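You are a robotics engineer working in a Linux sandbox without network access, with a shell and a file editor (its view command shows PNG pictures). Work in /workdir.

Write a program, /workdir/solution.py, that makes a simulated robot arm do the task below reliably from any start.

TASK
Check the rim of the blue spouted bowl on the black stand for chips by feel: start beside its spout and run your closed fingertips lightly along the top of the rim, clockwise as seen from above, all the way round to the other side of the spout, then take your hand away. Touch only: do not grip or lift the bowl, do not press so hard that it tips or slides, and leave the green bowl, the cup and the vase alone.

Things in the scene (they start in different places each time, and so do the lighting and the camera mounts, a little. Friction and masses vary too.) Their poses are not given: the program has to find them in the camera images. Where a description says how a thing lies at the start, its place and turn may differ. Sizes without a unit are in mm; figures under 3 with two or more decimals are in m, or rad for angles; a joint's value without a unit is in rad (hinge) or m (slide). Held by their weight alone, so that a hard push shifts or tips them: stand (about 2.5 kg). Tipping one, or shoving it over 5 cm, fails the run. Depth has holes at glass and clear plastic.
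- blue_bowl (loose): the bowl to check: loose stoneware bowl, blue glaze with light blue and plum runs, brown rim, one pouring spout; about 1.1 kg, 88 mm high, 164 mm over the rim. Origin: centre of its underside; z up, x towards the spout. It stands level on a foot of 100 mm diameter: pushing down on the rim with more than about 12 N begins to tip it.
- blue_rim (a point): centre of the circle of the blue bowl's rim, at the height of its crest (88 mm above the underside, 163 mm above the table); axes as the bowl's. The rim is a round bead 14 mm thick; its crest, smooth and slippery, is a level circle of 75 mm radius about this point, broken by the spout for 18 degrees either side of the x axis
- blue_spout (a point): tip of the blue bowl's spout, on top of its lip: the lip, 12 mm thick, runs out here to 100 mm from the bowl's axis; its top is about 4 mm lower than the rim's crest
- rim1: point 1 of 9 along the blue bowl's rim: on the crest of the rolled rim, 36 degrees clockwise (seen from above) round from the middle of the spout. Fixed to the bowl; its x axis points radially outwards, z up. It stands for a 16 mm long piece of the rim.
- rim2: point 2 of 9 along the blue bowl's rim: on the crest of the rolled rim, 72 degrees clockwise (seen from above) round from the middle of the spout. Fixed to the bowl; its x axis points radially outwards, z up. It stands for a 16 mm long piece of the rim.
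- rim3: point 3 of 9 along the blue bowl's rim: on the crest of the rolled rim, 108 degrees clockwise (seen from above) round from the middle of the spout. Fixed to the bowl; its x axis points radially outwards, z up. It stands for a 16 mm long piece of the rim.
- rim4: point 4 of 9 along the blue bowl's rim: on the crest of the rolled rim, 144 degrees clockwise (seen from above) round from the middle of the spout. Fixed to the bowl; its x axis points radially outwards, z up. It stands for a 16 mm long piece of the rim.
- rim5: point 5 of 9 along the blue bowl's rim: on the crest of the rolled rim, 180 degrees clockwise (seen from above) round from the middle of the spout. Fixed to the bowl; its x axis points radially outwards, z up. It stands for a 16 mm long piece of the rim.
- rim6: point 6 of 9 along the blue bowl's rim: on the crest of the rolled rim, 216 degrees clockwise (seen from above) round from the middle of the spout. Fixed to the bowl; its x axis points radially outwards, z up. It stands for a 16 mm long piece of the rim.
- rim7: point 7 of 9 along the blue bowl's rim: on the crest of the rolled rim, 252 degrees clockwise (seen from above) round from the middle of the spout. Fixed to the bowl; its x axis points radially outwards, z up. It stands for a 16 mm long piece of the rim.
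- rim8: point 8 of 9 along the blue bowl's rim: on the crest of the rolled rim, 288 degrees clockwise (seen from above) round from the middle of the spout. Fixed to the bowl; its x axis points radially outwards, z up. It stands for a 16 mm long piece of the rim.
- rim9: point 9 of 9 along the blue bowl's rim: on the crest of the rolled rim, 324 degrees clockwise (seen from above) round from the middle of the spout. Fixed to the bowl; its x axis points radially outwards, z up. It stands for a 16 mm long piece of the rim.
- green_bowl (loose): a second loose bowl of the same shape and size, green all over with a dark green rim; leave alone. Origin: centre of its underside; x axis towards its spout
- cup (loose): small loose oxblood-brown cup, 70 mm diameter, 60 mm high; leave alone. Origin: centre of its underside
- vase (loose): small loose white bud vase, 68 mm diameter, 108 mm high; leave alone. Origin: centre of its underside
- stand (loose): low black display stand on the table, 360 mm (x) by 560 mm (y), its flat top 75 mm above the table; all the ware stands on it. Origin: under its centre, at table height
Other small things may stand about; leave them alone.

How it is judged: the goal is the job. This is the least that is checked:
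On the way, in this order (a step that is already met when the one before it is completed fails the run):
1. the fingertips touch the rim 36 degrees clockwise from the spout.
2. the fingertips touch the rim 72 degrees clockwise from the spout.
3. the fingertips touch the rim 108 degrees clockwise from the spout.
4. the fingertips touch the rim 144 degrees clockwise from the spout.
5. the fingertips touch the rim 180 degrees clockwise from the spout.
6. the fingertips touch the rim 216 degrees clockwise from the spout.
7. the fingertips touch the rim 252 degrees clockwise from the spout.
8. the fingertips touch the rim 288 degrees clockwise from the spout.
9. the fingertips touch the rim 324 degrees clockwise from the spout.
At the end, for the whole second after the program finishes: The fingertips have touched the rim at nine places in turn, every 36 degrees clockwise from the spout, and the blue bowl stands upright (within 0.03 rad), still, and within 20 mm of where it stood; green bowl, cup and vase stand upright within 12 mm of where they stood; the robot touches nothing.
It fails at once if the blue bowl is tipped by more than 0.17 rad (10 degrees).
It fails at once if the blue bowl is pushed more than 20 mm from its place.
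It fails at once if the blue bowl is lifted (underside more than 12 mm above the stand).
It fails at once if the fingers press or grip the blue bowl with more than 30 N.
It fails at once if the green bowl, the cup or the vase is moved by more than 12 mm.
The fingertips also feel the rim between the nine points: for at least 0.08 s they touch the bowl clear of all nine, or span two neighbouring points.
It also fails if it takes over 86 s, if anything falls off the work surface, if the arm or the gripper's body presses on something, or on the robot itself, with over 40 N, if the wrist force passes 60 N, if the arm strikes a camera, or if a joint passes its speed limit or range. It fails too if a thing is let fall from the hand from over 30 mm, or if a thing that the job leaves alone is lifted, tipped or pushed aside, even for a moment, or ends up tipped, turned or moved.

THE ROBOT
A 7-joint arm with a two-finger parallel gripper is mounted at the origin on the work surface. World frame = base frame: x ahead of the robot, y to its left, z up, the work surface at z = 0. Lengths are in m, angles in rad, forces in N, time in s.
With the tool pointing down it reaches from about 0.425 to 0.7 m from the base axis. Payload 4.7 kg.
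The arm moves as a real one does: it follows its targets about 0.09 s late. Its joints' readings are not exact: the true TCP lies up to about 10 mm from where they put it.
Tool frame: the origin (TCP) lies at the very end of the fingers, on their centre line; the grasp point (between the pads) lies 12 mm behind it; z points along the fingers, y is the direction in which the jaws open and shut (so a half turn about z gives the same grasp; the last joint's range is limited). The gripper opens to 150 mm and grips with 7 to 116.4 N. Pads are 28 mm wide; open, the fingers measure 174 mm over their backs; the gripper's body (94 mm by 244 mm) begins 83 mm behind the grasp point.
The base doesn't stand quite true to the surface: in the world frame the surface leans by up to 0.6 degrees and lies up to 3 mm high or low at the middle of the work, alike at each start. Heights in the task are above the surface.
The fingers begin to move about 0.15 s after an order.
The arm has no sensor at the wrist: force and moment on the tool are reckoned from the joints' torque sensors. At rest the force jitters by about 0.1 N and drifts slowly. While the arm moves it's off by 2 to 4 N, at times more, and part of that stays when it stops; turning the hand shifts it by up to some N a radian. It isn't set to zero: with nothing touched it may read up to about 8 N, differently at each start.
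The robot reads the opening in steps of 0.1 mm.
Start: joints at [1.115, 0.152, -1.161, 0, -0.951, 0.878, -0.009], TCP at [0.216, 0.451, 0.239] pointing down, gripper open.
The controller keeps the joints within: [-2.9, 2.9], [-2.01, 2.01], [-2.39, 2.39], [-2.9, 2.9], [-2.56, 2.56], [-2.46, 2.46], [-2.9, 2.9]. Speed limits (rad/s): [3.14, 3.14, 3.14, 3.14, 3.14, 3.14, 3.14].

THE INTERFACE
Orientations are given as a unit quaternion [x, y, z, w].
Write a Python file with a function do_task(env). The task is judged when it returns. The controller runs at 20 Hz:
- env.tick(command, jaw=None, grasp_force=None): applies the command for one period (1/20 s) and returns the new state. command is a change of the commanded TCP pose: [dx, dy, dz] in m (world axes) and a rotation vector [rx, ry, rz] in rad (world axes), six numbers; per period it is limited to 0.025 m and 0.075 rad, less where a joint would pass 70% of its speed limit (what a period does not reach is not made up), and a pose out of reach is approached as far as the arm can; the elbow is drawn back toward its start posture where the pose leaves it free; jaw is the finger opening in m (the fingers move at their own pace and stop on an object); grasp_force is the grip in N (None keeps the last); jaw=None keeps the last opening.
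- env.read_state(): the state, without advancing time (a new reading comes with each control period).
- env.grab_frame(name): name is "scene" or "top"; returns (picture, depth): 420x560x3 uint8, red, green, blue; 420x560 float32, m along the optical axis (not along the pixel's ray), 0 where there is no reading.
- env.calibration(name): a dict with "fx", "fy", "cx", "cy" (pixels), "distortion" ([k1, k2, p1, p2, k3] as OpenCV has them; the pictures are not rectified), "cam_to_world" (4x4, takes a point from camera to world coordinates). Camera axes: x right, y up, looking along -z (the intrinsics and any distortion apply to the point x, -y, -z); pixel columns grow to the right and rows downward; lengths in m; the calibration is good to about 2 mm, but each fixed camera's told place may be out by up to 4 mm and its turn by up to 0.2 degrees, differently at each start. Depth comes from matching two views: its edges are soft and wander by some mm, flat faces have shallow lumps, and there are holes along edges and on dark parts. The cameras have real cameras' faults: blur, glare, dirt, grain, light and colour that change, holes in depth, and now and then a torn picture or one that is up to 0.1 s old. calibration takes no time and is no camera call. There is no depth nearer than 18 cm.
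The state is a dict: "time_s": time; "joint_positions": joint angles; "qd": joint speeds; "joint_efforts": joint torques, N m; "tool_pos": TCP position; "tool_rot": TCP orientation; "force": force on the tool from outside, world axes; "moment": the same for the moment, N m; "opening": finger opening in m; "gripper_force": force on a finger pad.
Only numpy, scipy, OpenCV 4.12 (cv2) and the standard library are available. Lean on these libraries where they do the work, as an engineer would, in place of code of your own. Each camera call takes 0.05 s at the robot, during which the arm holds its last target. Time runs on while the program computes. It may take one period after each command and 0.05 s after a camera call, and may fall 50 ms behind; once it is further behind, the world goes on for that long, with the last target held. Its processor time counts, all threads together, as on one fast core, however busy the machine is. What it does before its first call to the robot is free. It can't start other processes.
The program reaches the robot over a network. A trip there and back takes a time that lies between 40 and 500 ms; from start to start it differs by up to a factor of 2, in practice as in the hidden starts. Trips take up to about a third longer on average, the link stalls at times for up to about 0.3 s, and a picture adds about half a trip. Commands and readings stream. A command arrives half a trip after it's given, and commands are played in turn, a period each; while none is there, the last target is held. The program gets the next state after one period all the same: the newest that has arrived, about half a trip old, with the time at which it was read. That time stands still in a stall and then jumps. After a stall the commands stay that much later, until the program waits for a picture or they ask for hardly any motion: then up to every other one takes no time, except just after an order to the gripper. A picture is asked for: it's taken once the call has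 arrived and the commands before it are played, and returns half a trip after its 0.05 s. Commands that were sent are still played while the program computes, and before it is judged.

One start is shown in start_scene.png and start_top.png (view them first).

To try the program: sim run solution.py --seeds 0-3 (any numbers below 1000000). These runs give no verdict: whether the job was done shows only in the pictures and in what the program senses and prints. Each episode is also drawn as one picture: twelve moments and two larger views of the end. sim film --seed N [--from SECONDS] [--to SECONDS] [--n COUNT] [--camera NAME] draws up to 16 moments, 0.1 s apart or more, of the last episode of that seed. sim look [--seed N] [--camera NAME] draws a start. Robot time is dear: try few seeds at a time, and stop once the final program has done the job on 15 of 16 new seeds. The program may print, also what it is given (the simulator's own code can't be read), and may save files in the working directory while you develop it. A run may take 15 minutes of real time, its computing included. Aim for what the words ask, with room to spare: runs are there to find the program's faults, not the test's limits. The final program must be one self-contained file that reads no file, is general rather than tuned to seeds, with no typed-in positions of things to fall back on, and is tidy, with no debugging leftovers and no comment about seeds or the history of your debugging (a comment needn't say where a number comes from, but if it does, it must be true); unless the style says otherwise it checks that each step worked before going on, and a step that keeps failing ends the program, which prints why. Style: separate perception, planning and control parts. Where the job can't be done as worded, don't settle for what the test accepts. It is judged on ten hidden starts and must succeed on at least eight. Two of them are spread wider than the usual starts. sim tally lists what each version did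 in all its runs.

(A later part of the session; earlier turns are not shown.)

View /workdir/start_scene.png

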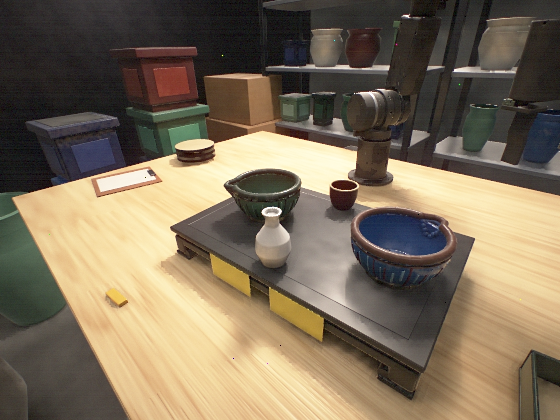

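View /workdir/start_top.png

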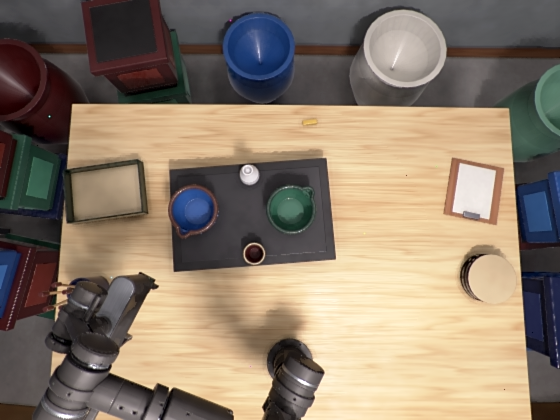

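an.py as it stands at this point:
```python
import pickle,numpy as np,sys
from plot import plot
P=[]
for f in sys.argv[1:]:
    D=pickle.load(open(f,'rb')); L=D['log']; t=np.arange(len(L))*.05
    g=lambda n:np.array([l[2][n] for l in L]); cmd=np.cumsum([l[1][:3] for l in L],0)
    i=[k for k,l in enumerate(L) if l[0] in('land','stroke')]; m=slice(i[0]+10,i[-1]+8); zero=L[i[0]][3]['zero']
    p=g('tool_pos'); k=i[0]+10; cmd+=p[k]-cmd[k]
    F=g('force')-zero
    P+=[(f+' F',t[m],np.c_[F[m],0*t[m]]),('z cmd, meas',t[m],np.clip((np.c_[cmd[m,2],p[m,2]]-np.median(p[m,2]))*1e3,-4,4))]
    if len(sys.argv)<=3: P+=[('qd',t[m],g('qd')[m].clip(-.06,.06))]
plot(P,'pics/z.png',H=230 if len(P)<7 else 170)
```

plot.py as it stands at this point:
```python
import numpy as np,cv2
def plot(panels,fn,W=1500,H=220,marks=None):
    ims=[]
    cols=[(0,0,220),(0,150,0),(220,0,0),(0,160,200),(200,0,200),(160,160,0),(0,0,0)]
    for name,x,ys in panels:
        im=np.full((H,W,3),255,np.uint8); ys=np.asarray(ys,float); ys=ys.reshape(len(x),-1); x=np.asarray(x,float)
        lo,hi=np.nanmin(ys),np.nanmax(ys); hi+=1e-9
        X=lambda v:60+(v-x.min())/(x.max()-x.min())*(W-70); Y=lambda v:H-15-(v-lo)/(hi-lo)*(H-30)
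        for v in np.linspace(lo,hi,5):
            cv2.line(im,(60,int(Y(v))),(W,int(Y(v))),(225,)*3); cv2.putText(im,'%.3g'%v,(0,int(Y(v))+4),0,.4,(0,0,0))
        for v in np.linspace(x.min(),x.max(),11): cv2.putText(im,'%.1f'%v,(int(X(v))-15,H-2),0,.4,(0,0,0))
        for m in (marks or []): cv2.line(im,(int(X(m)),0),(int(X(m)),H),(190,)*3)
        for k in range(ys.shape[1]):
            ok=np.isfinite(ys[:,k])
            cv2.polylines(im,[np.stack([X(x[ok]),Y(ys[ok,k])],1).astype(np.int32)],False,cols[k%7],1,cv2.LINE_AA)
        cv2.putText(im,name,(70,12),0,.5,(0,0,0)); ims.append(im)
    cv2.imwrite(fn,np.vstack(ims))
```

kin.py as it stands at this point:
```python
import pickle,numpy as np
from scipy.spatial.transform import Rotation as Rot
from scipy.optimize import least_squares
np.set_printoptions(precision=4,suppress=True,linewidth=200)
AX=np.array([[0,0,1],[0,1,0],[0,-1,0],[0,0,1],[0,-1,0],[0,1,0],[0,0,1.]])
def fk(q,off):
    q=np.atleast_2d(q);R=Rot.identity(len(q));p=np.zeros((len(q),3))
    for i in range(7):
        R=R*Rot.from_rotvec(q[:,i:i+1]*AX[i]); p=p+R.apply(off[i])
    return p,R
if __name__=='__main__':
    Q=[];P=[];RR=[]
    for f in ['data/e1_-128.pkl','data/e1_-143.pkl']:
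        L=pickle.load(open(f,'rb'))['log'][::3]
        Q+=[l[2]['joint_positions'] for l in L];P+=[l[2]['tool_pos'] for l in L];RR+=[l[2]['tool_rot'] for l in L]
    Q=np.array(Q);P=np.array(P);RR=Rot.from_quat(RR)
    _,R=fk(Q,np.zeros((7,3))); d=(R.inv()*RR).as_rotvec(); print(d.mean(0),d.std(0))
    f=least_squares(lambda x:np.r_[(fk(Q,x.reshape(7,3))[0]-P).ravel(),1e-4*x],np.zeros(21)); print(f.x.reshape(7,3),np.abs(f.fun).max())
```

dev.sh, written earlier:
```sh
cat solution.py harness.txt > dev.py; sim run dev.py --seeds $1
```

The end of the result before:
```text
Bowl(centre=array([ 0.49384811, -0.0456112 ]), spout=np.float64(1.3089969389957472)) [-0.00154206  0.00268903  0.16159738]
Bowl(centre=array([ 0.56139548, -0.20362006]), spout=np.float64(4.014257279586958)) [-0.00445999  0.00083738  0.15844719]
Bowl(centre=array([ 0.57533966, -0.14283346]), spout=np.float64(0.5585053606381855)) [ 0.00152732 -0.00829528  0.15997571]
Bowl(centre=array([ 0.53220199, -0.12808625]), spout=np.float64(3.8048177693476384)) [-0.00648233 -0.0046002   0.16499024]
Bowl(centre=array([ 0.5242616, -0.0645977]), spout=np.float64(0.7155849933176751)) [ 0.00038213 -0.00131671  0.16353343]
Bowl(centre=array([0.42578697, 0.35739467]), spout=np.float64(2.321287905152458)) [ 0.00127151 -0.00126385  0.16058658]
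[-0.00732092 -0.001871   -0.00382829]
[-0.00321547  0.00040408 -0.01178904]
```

```bash
cd /workdir; sh dev.sh 0-1 | tee out.txt; python3 an.py $(grep -o '/workdir/data/r_[0-9]*.pkl' out.txt)
```

View /workdir/pics/z.png

```text
seed 0: ran (55.7 s, 0.07 s of it while the program computed)
  peaks (forces smoothed over 0.04 s; joint_speed as a share of its limit): {'wrist_N': 7.45, 'joint_speed': 0.2}
  printed:
    Bowl(centre=array([ 0.53255488, -0.12813838]), spout=np.float64(3.7873644768276953)) [ 0.52557027 -0.13289741  0.1655063 ] [-0.00709786 -0.00223968 -0.00271312]
    zero [ 4.75831699 -1.55289983 -2.3871242 ] landed 0.0022884517484542954
    /workdir/data/r_74195.pkl
seed 1: ran (53.38 s)
  peaks (forces smoothed over 0.04 s; joint_speed as a share of its limit): {'wrist_N': 7.17, 'joint_speed': 0.19}
  printed:
    Bowl(centre=array([ 0.57475645, -0.14275784]), spout=np.float64(0.5410520681182421)) [ 0.57676731 -0.15095753  0.16011128] [-0.0026837   0.00049019 -0.0081213 ]
    zero [-2.95634618 -1.97255579 -0.59628663] landed 0.004663861941727077
    /workdir/data/r_59065.pkl
seed 0 drawn, picture: /workdir/pics/film_11_0.png
seed 1 drawn, picture: /workdir/pics/film_11_1.png
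2 run
```

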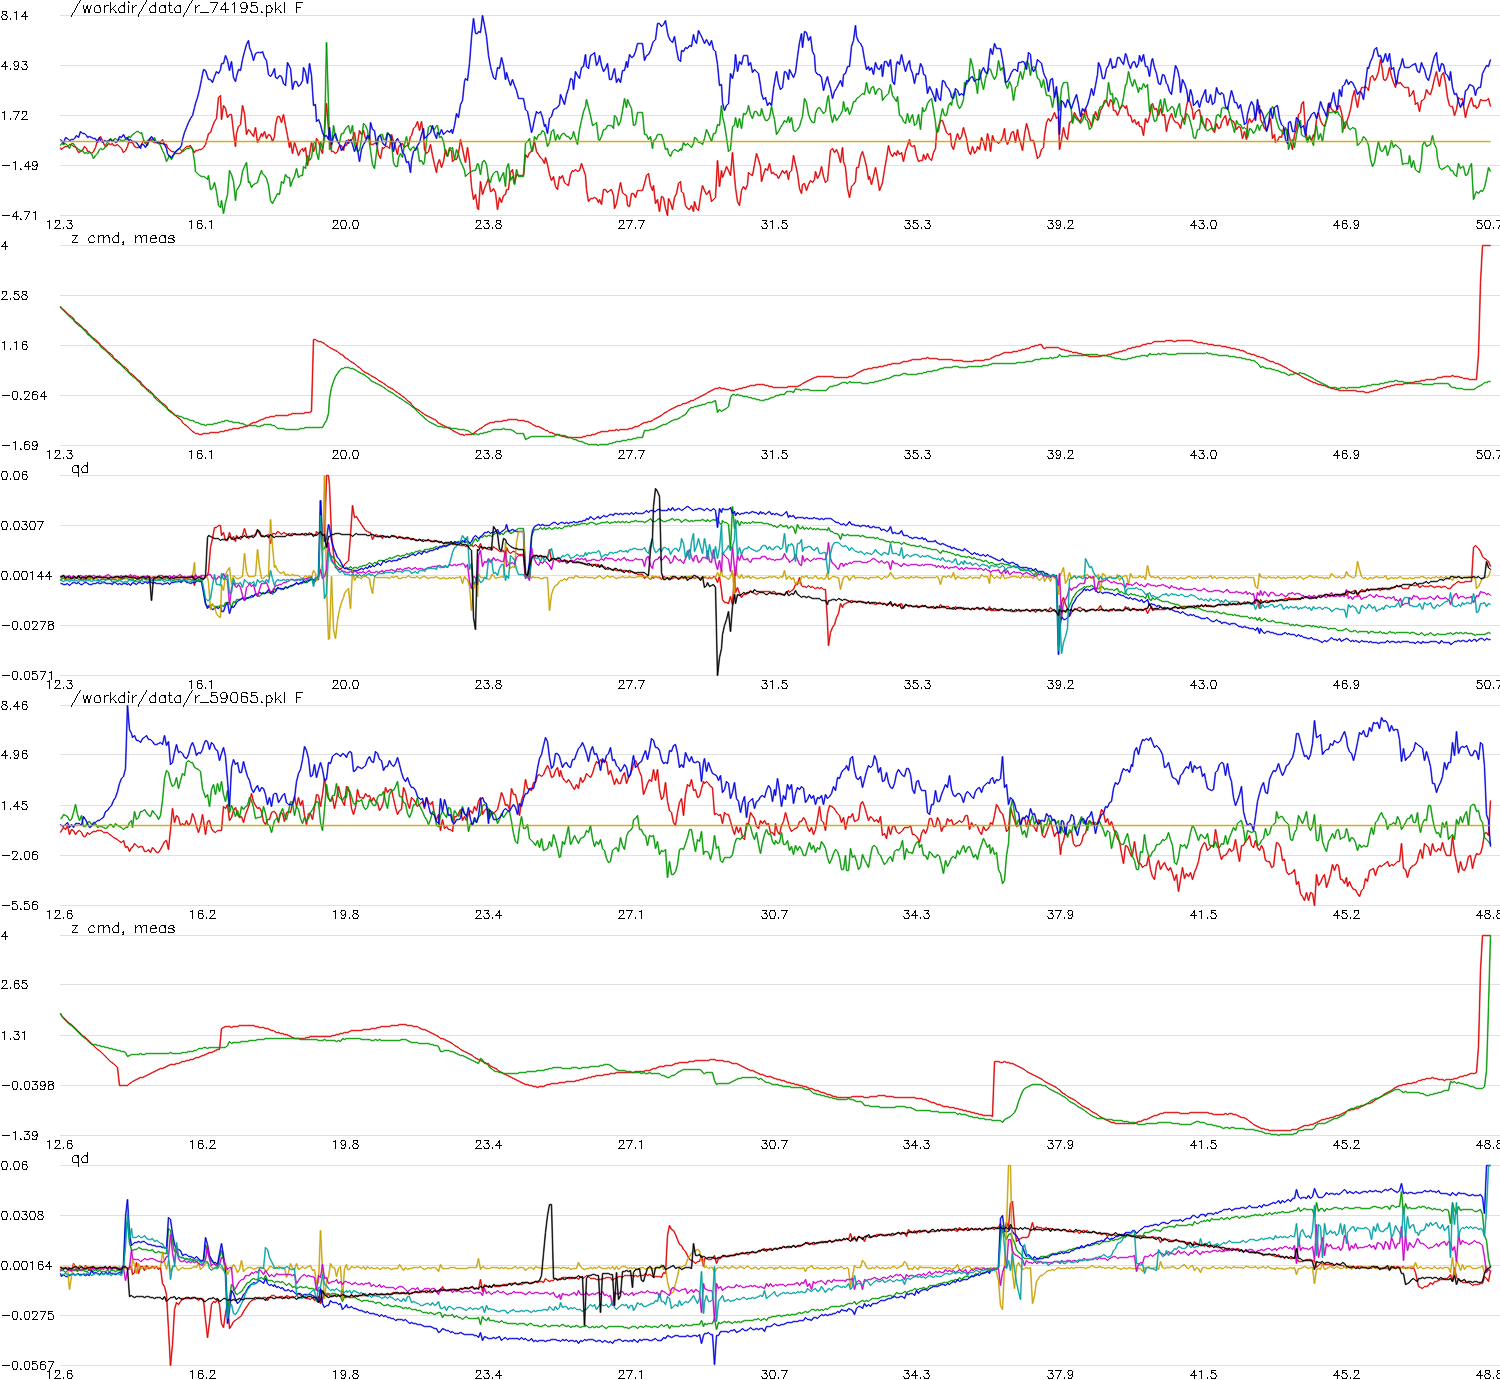

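```bash
cd /workdir; cat > rec.py <<'E'
import pickle,numpy as np,sys
from plot import plot
from scipy.spatial.transform import Rotation as Rot
from kin import AX
OFF=np.array([[0,.0034,.241],[0,.0034,.3416],[0,.0034,.1862],[0,-.0018,.1862],[0,-.0018,.1148],[0,-.0018,.181],[0,0,.181]])
Q0=np.array([1.115,0.152,-1.161,0,-0.951,0.878,-0.009])
import cv2
def fkj(q):
    R=np.eye(3);p=np.zeros(3);A=[];O=[]
    for i in range(7):
        A.append(R@AX[i]);O.append(p);R=R@cv2.Rodrigues(AX[i]*q[i])[0];p=p+R@OFF[i]
    A=np.array(A);O=np.array(O)
    return p,R,np.vstack([np.cross(A,p-O).T,A.T])
def qcmd(L,k=0.025):
    q=Q0.copy();p,R,J=fkj(q);out=[]
    for l in L:
        p=p+l[1][:3];R=cv2.Rodrigues(l[1][3:])[0]@R
        J=fkj(q)[2];q=q+k*(np.eye(7)-np.linalg.pinv(J)@J)@(Q0-q)
        for it in range(2):
            pp,RR,J=fkj(q);q=q+np.linalg.pinv(J)@np.r_[p-pp,Rot.from_matrix(R@RR.T).as_rotvec()]
        out.append(q)
    return np.array(out)
if __name__=='__main__':
  P=[]
  for f in sys.argv[1:]:
    D=pickle.load(open(f,'rb')); L=D['log']; t=np.arange(len(L))*.05
    g=lambda n:np.array([l[2][n] for l in L]); qc=qcmd(L); q=g('joint_positions'); tag=np.array([l[0] for l in L])
    sh=lambda d:np.array([np.interp(t-d,t,qc[:,j]) for j in range(7)]).T
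    m=tag=='tare'; d=min(np.arange(0.05,.6,.005),key=lambda d:np.abs((sh(d)-q)[m][:,1:3]).mean()); print(d)
    e=(sh(d)-q)*1e3
    i=np.where((tag=='land')|(tag=='stroke'))[0]; m=slice(i[0]+10,i[-1]); F=g('force')-L[i[0]][3]['zero']
    Fs=cv2.blur(F,(1,5)); te=np.array([fkj(q[k])[2][:3].T@Fs[k] for k in range(len(L))])
    P+=[('F',t[m],np.c_[F[m],0*t[m]]),('e mrad',t[m],e[m].clip(-15,15)),('text',t[m],te[m]),('tau',t[m],g('joint_efforts')[m]-g('joint_efforts')[m].mean(0))]
  plot(P,'pics/z.png',H=300 if len(P)<5 else 200)
E
python3 rec.py data/r_74195.pkl data/r_59065.pkl
```

View /workdir/pics/z.png

```text
0.22499999999999992
0.2049999999999999
```

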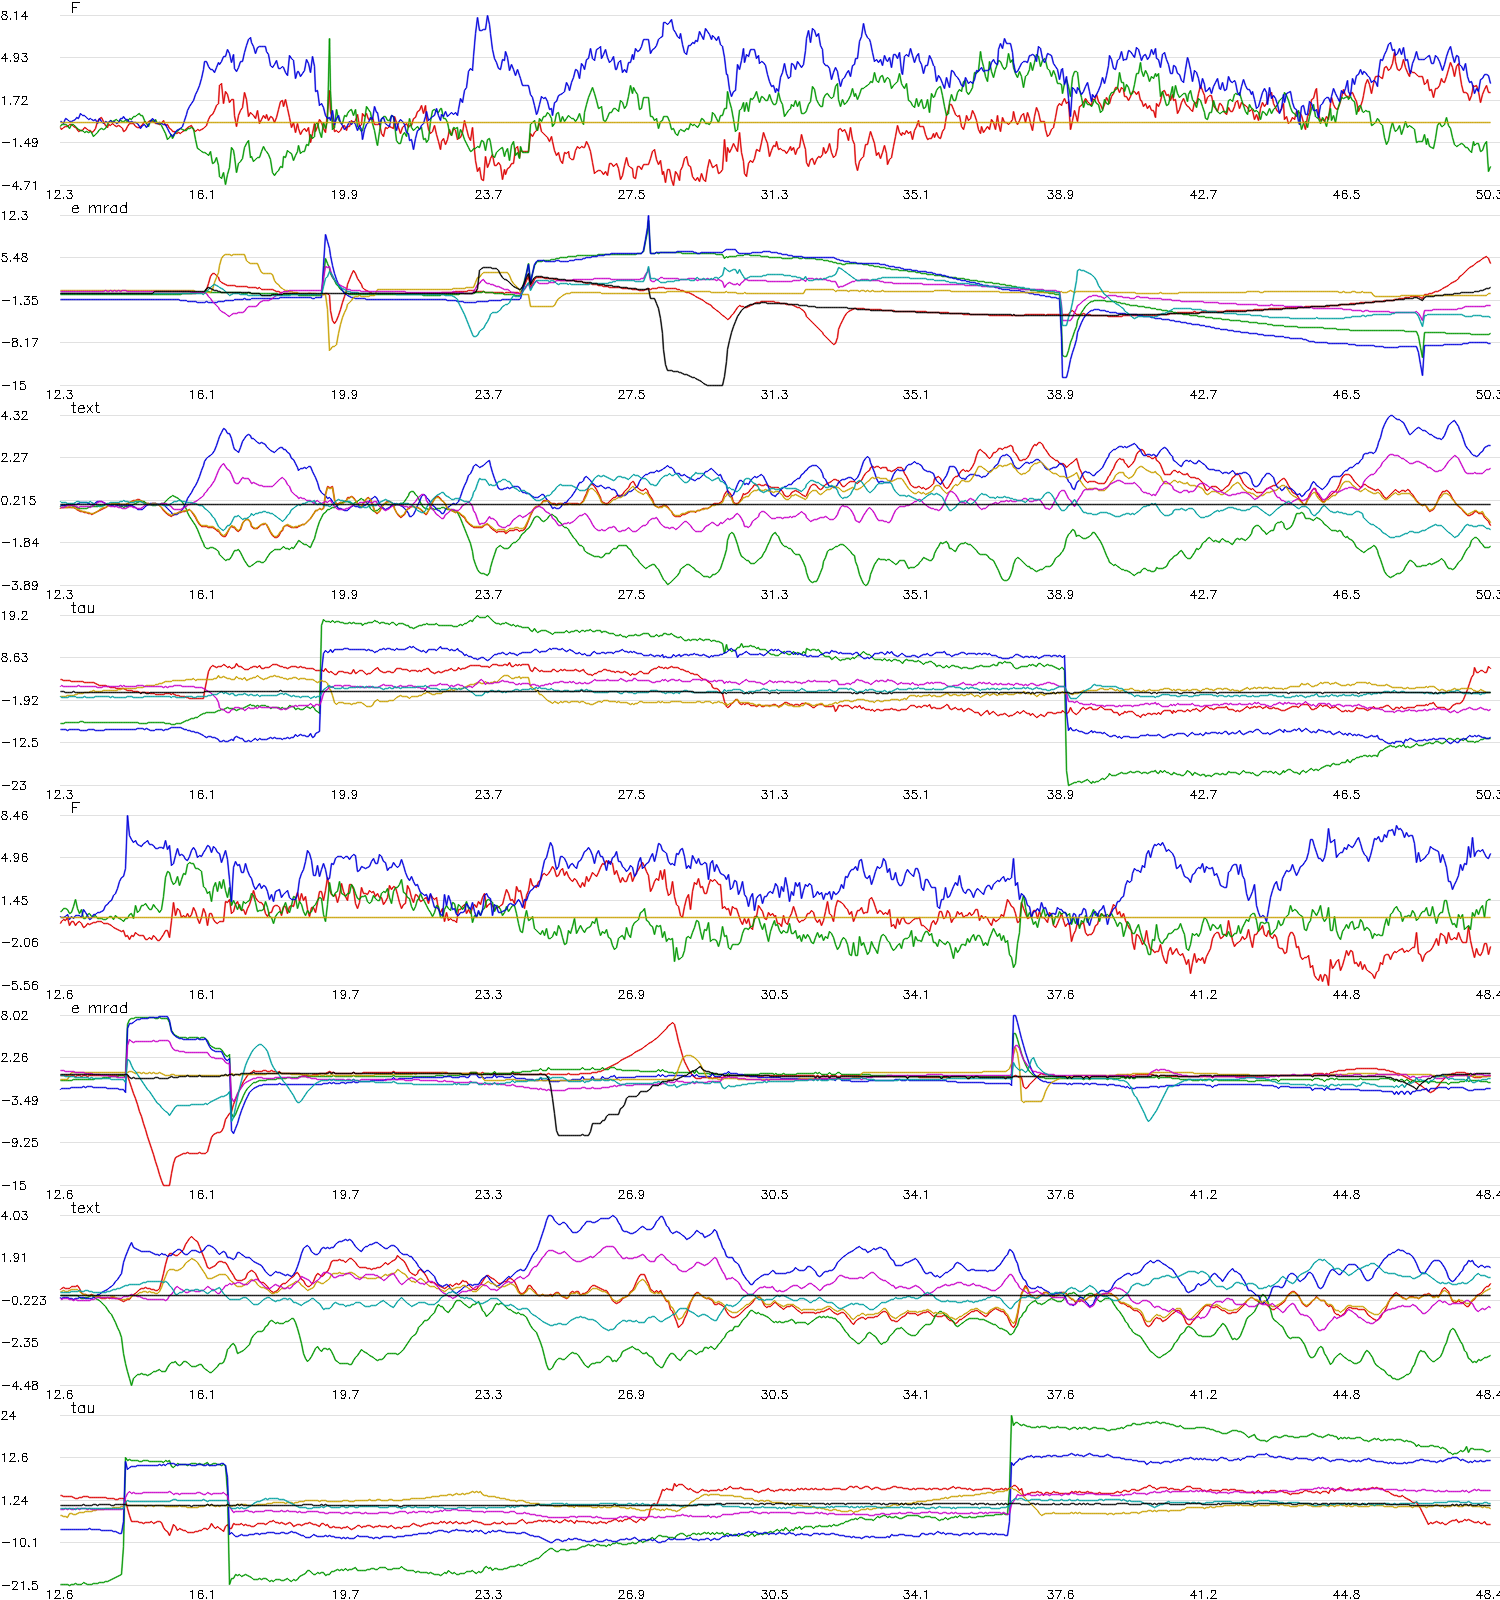

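```bash
cd /workdir; cat > a8.py <<'E'
import pickle,numpy as np,cv2
from plot import plot
from rec import fkj
np.set_printoptions(precision=3,suppress=True,linewidth=200)
P=[]
for f in ['data/e1_-128.pkl','data/e1_-143.pkl']:
    D=pickle.load(open(f,'rb')); L=D['log']; t=np.arange(len(L))*.05
    g=lambda n:np.array([l[2][n] for l in L]); tag=np.array([l[0][:4] for l in L]); m=tag=='circ'
    W=np.c_[g('force'),g('moment')]; X=W[m]-W[m].mean(0); print(X.std(0)); print(np.corrcoef(X.T))
    print('acf',[round(np.corrcoef(X[k:,2],X[:-k,2])[0,1],2) for k in(1,2,3,5,10,20,40)])
    k=(t>5)&(t<50); P.append(('F smoothed',t[k],cv2.blur(W[:,:3]-W[m].mean(0)[:3],(1,40))[k]))
for f in ['data/r_74195.pkl','data/r_59065.pkl']:
    D=pickle.load(open(f,'rb')); L=D['log']; t=np.arange(len(L))*.05
    g=lambda n:np.array([l[2][n] for l in L]); tag=np.array([l[0] for l in L]); i=np.where(tag=='stroke')[0]; F=g('force')-L[i[0]][3]['zero']
    print('after',F[i[-1]+12:].mean(0))
    p=g('tool_pos'); xy=np.array([L[k][3]['xy'] for k in i]); v=np.gradient(xy,axis=0); v/=np.linalg.norm(v,axis=1)[:,None]
    Ft=-(F[i,:2]*v).sum(1); Fn=F[i,0]*-v[:,1]+F[i,1]*v[:,0]
    P.append(('Fz Ft Fout',t[i],cv2.blur(np.c_[F[i,2],Ft,Fn],(1,5))))
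    P.append(('z+F/k',t[i],p[i,2:]*1e3+cv2.blur(F[i,2:],(1,3))/[1e9,20,10]))
plot(P,'pics/z.png')
E
python3 a8.py
```

View /workdir/pics/z.png

```text
[0.794 0.831 0.705 0.142 0.136 0.04 ]
[[ 1.    -0.008 -0.075  0.009 -0.989  0.821]
 [-0.008  1.     0.069  0.975  0.023 -0.527]
 [-0.075  0.069  1.    -0.138  0.198 -0.104]
 [ 0.009  0.975 -0.138  1.    -0.02  -0.501]
 [-0.989  0.023  0.198 -0.02   1.    -0.825]
 [ 0.821 -0.527 -0.104 -0.501 -0.825  1.   ]]
acf [np.float64(0.56), np.float64(0.33), np.float64(0.15), np.float64(0.03), np.float64(-0.1), np.float64(-0.04), np.float64(-0.0)]
[0.702 0.764 0.683 0.038 0.055 0.062]
[[ 1.    -0.021 -0.116 -0.107 -0.425 -0.455]
 [-0.021  1.     0.04   0.566  0.025 -0.864]
 [-0.116  0.04   1.     0.793  0.924  0.018]
 [-0.107  0.566  0.793  1.     0.739 -0.43 ]
 [-0.425  0.025  0.924  0.739  1.     0.171]
 [-0.455 -0.864  0.018 -0.43   0.171  1.   ]]
acf [np.float64(0.51), np.float64(0.29), np.float64(0.19), np.float64(0.13), np.float64(0.02), np.float64(0.0), np.float64(-0.07)]
after [0.005 0.161 0.026]
after [ 0.062 -0.035 -0.024]
```

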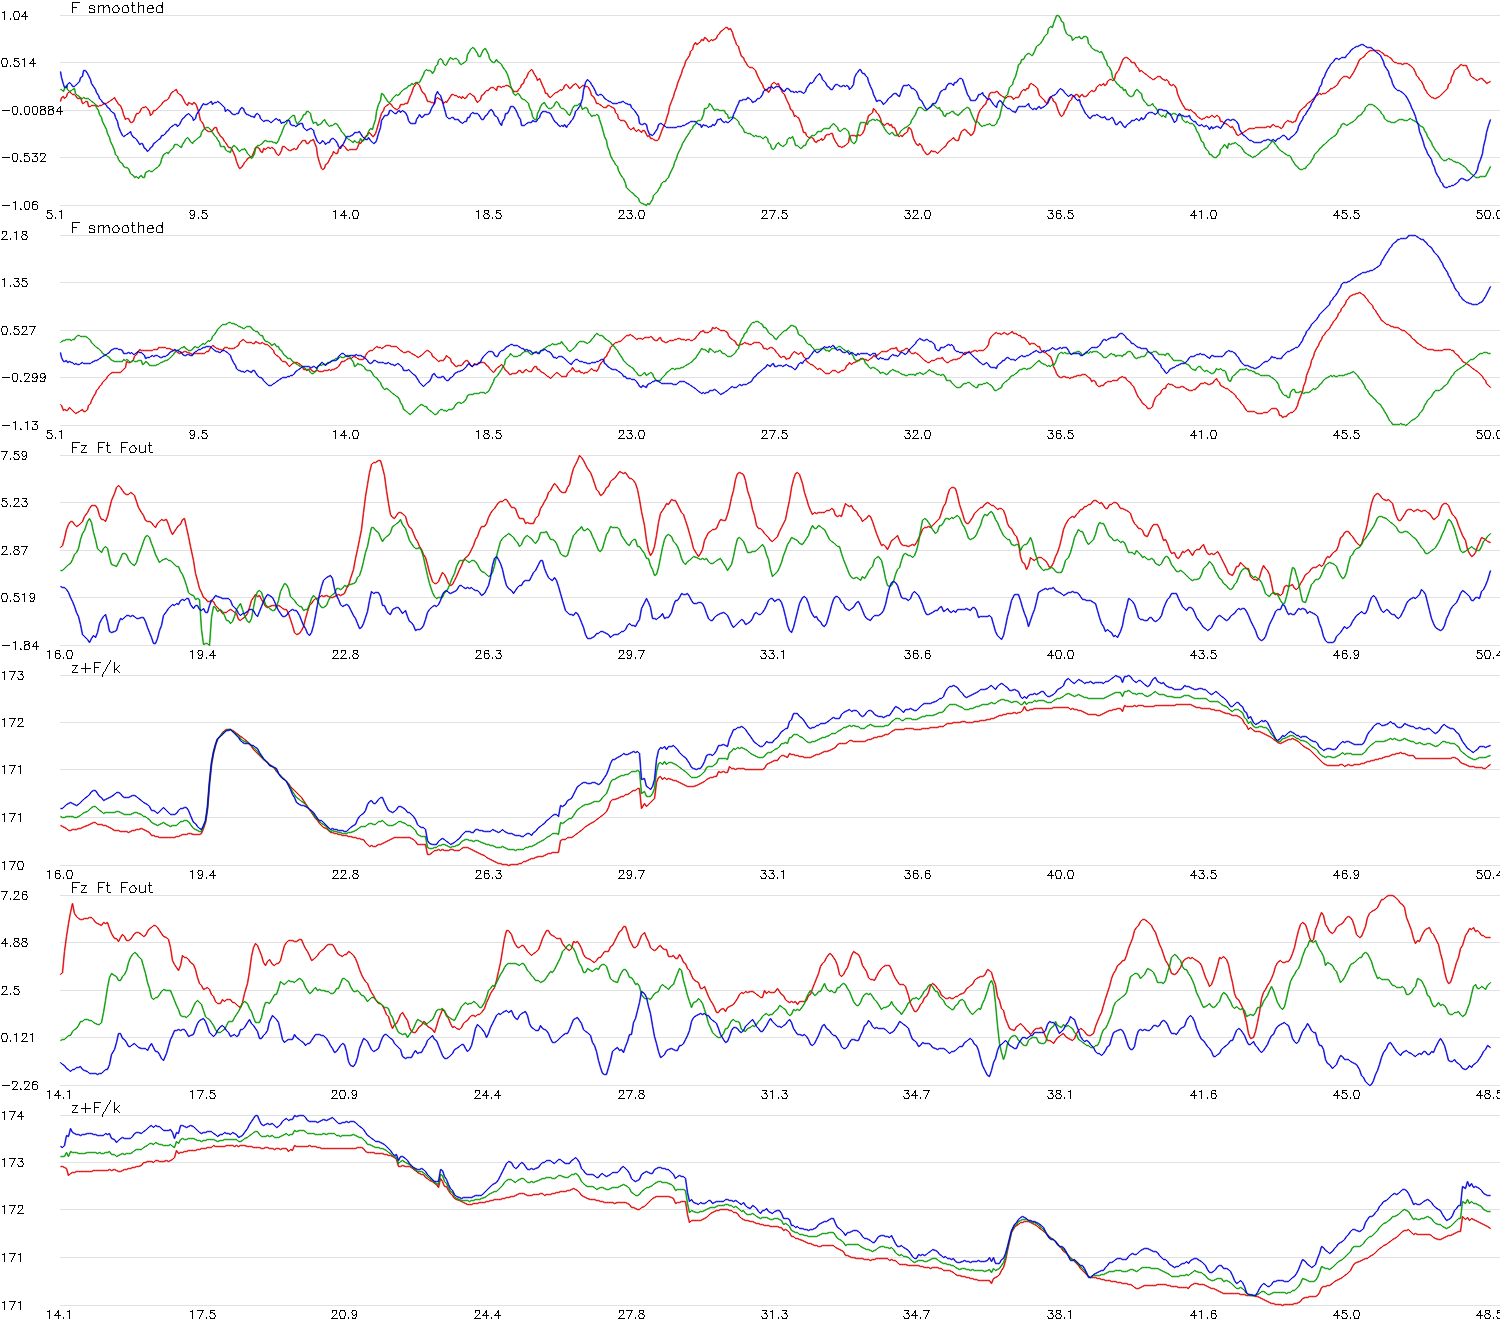

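```bash
cd /workdir; cat > a9.py <<'E'
import pickle,numpy as np,cv2,sys
from plot import plot
from scipy.spatial.transform import Rotation as Rot
P=[]
for f in sys.argv[1:]:
    D=pickle.load(open(f,'rb')); L=D['log']; t=np.arange(len(L))*.05
    g=lambda n:np.array([l[2][n] for l in L]); tag=np.array([l[0] for l in L]); i=np.where(tag=='stroke')[0]; F=g('force')-L[i[0]][3]['zero']
    p=g('tool_pos'); xy=np.array([L[k][3]['xy'] for k in i]); v=np.gradient(xy,axis=0); v/=np.linalg.norm(v,axis=1)[:,None]
    R=Rot.from_quat(g('tool_rot')[i]); vt=R.inv().apply(np.c_[v,0*v[:,0]]); a=np.degrees(np.unwrap(np.arctan2(vt[:,1],vt[:,0])))
    Ft=-(F[i,:2]*v).sum(1); Fn=F[i,0]*-v[:,1]+F[i,1]*v[:,0]
    P.append(('Fz Ft Fout',a,cv2.blur(np.c_[F[i,2],Ft,Fn],(1,5))))
    z=p[i,2]*1e3+cv2.blur(F[i,2:],(1,3))[:,0]/18; A=np.c_[xy,0*a+1]; c=np.linalg.lstsq(A,z,rcond=None)[0]; print(c)
    P.append(('z+F/k - plane',a,z-A@c))
    P.append(('tilt mrad',a,R.apply([0,0,1])[:,:2]*1e3))
plot(P,'pics/z.png',H=200)
E
python3 a9.py data/r_74195.pkl data/r_59065.pkl
```

View /workdir/pics/z.png

```text
[  9.76210499  -8.35014056 165.20555309]
[ 10.49013347  -9.19146478 164.74366222]
```

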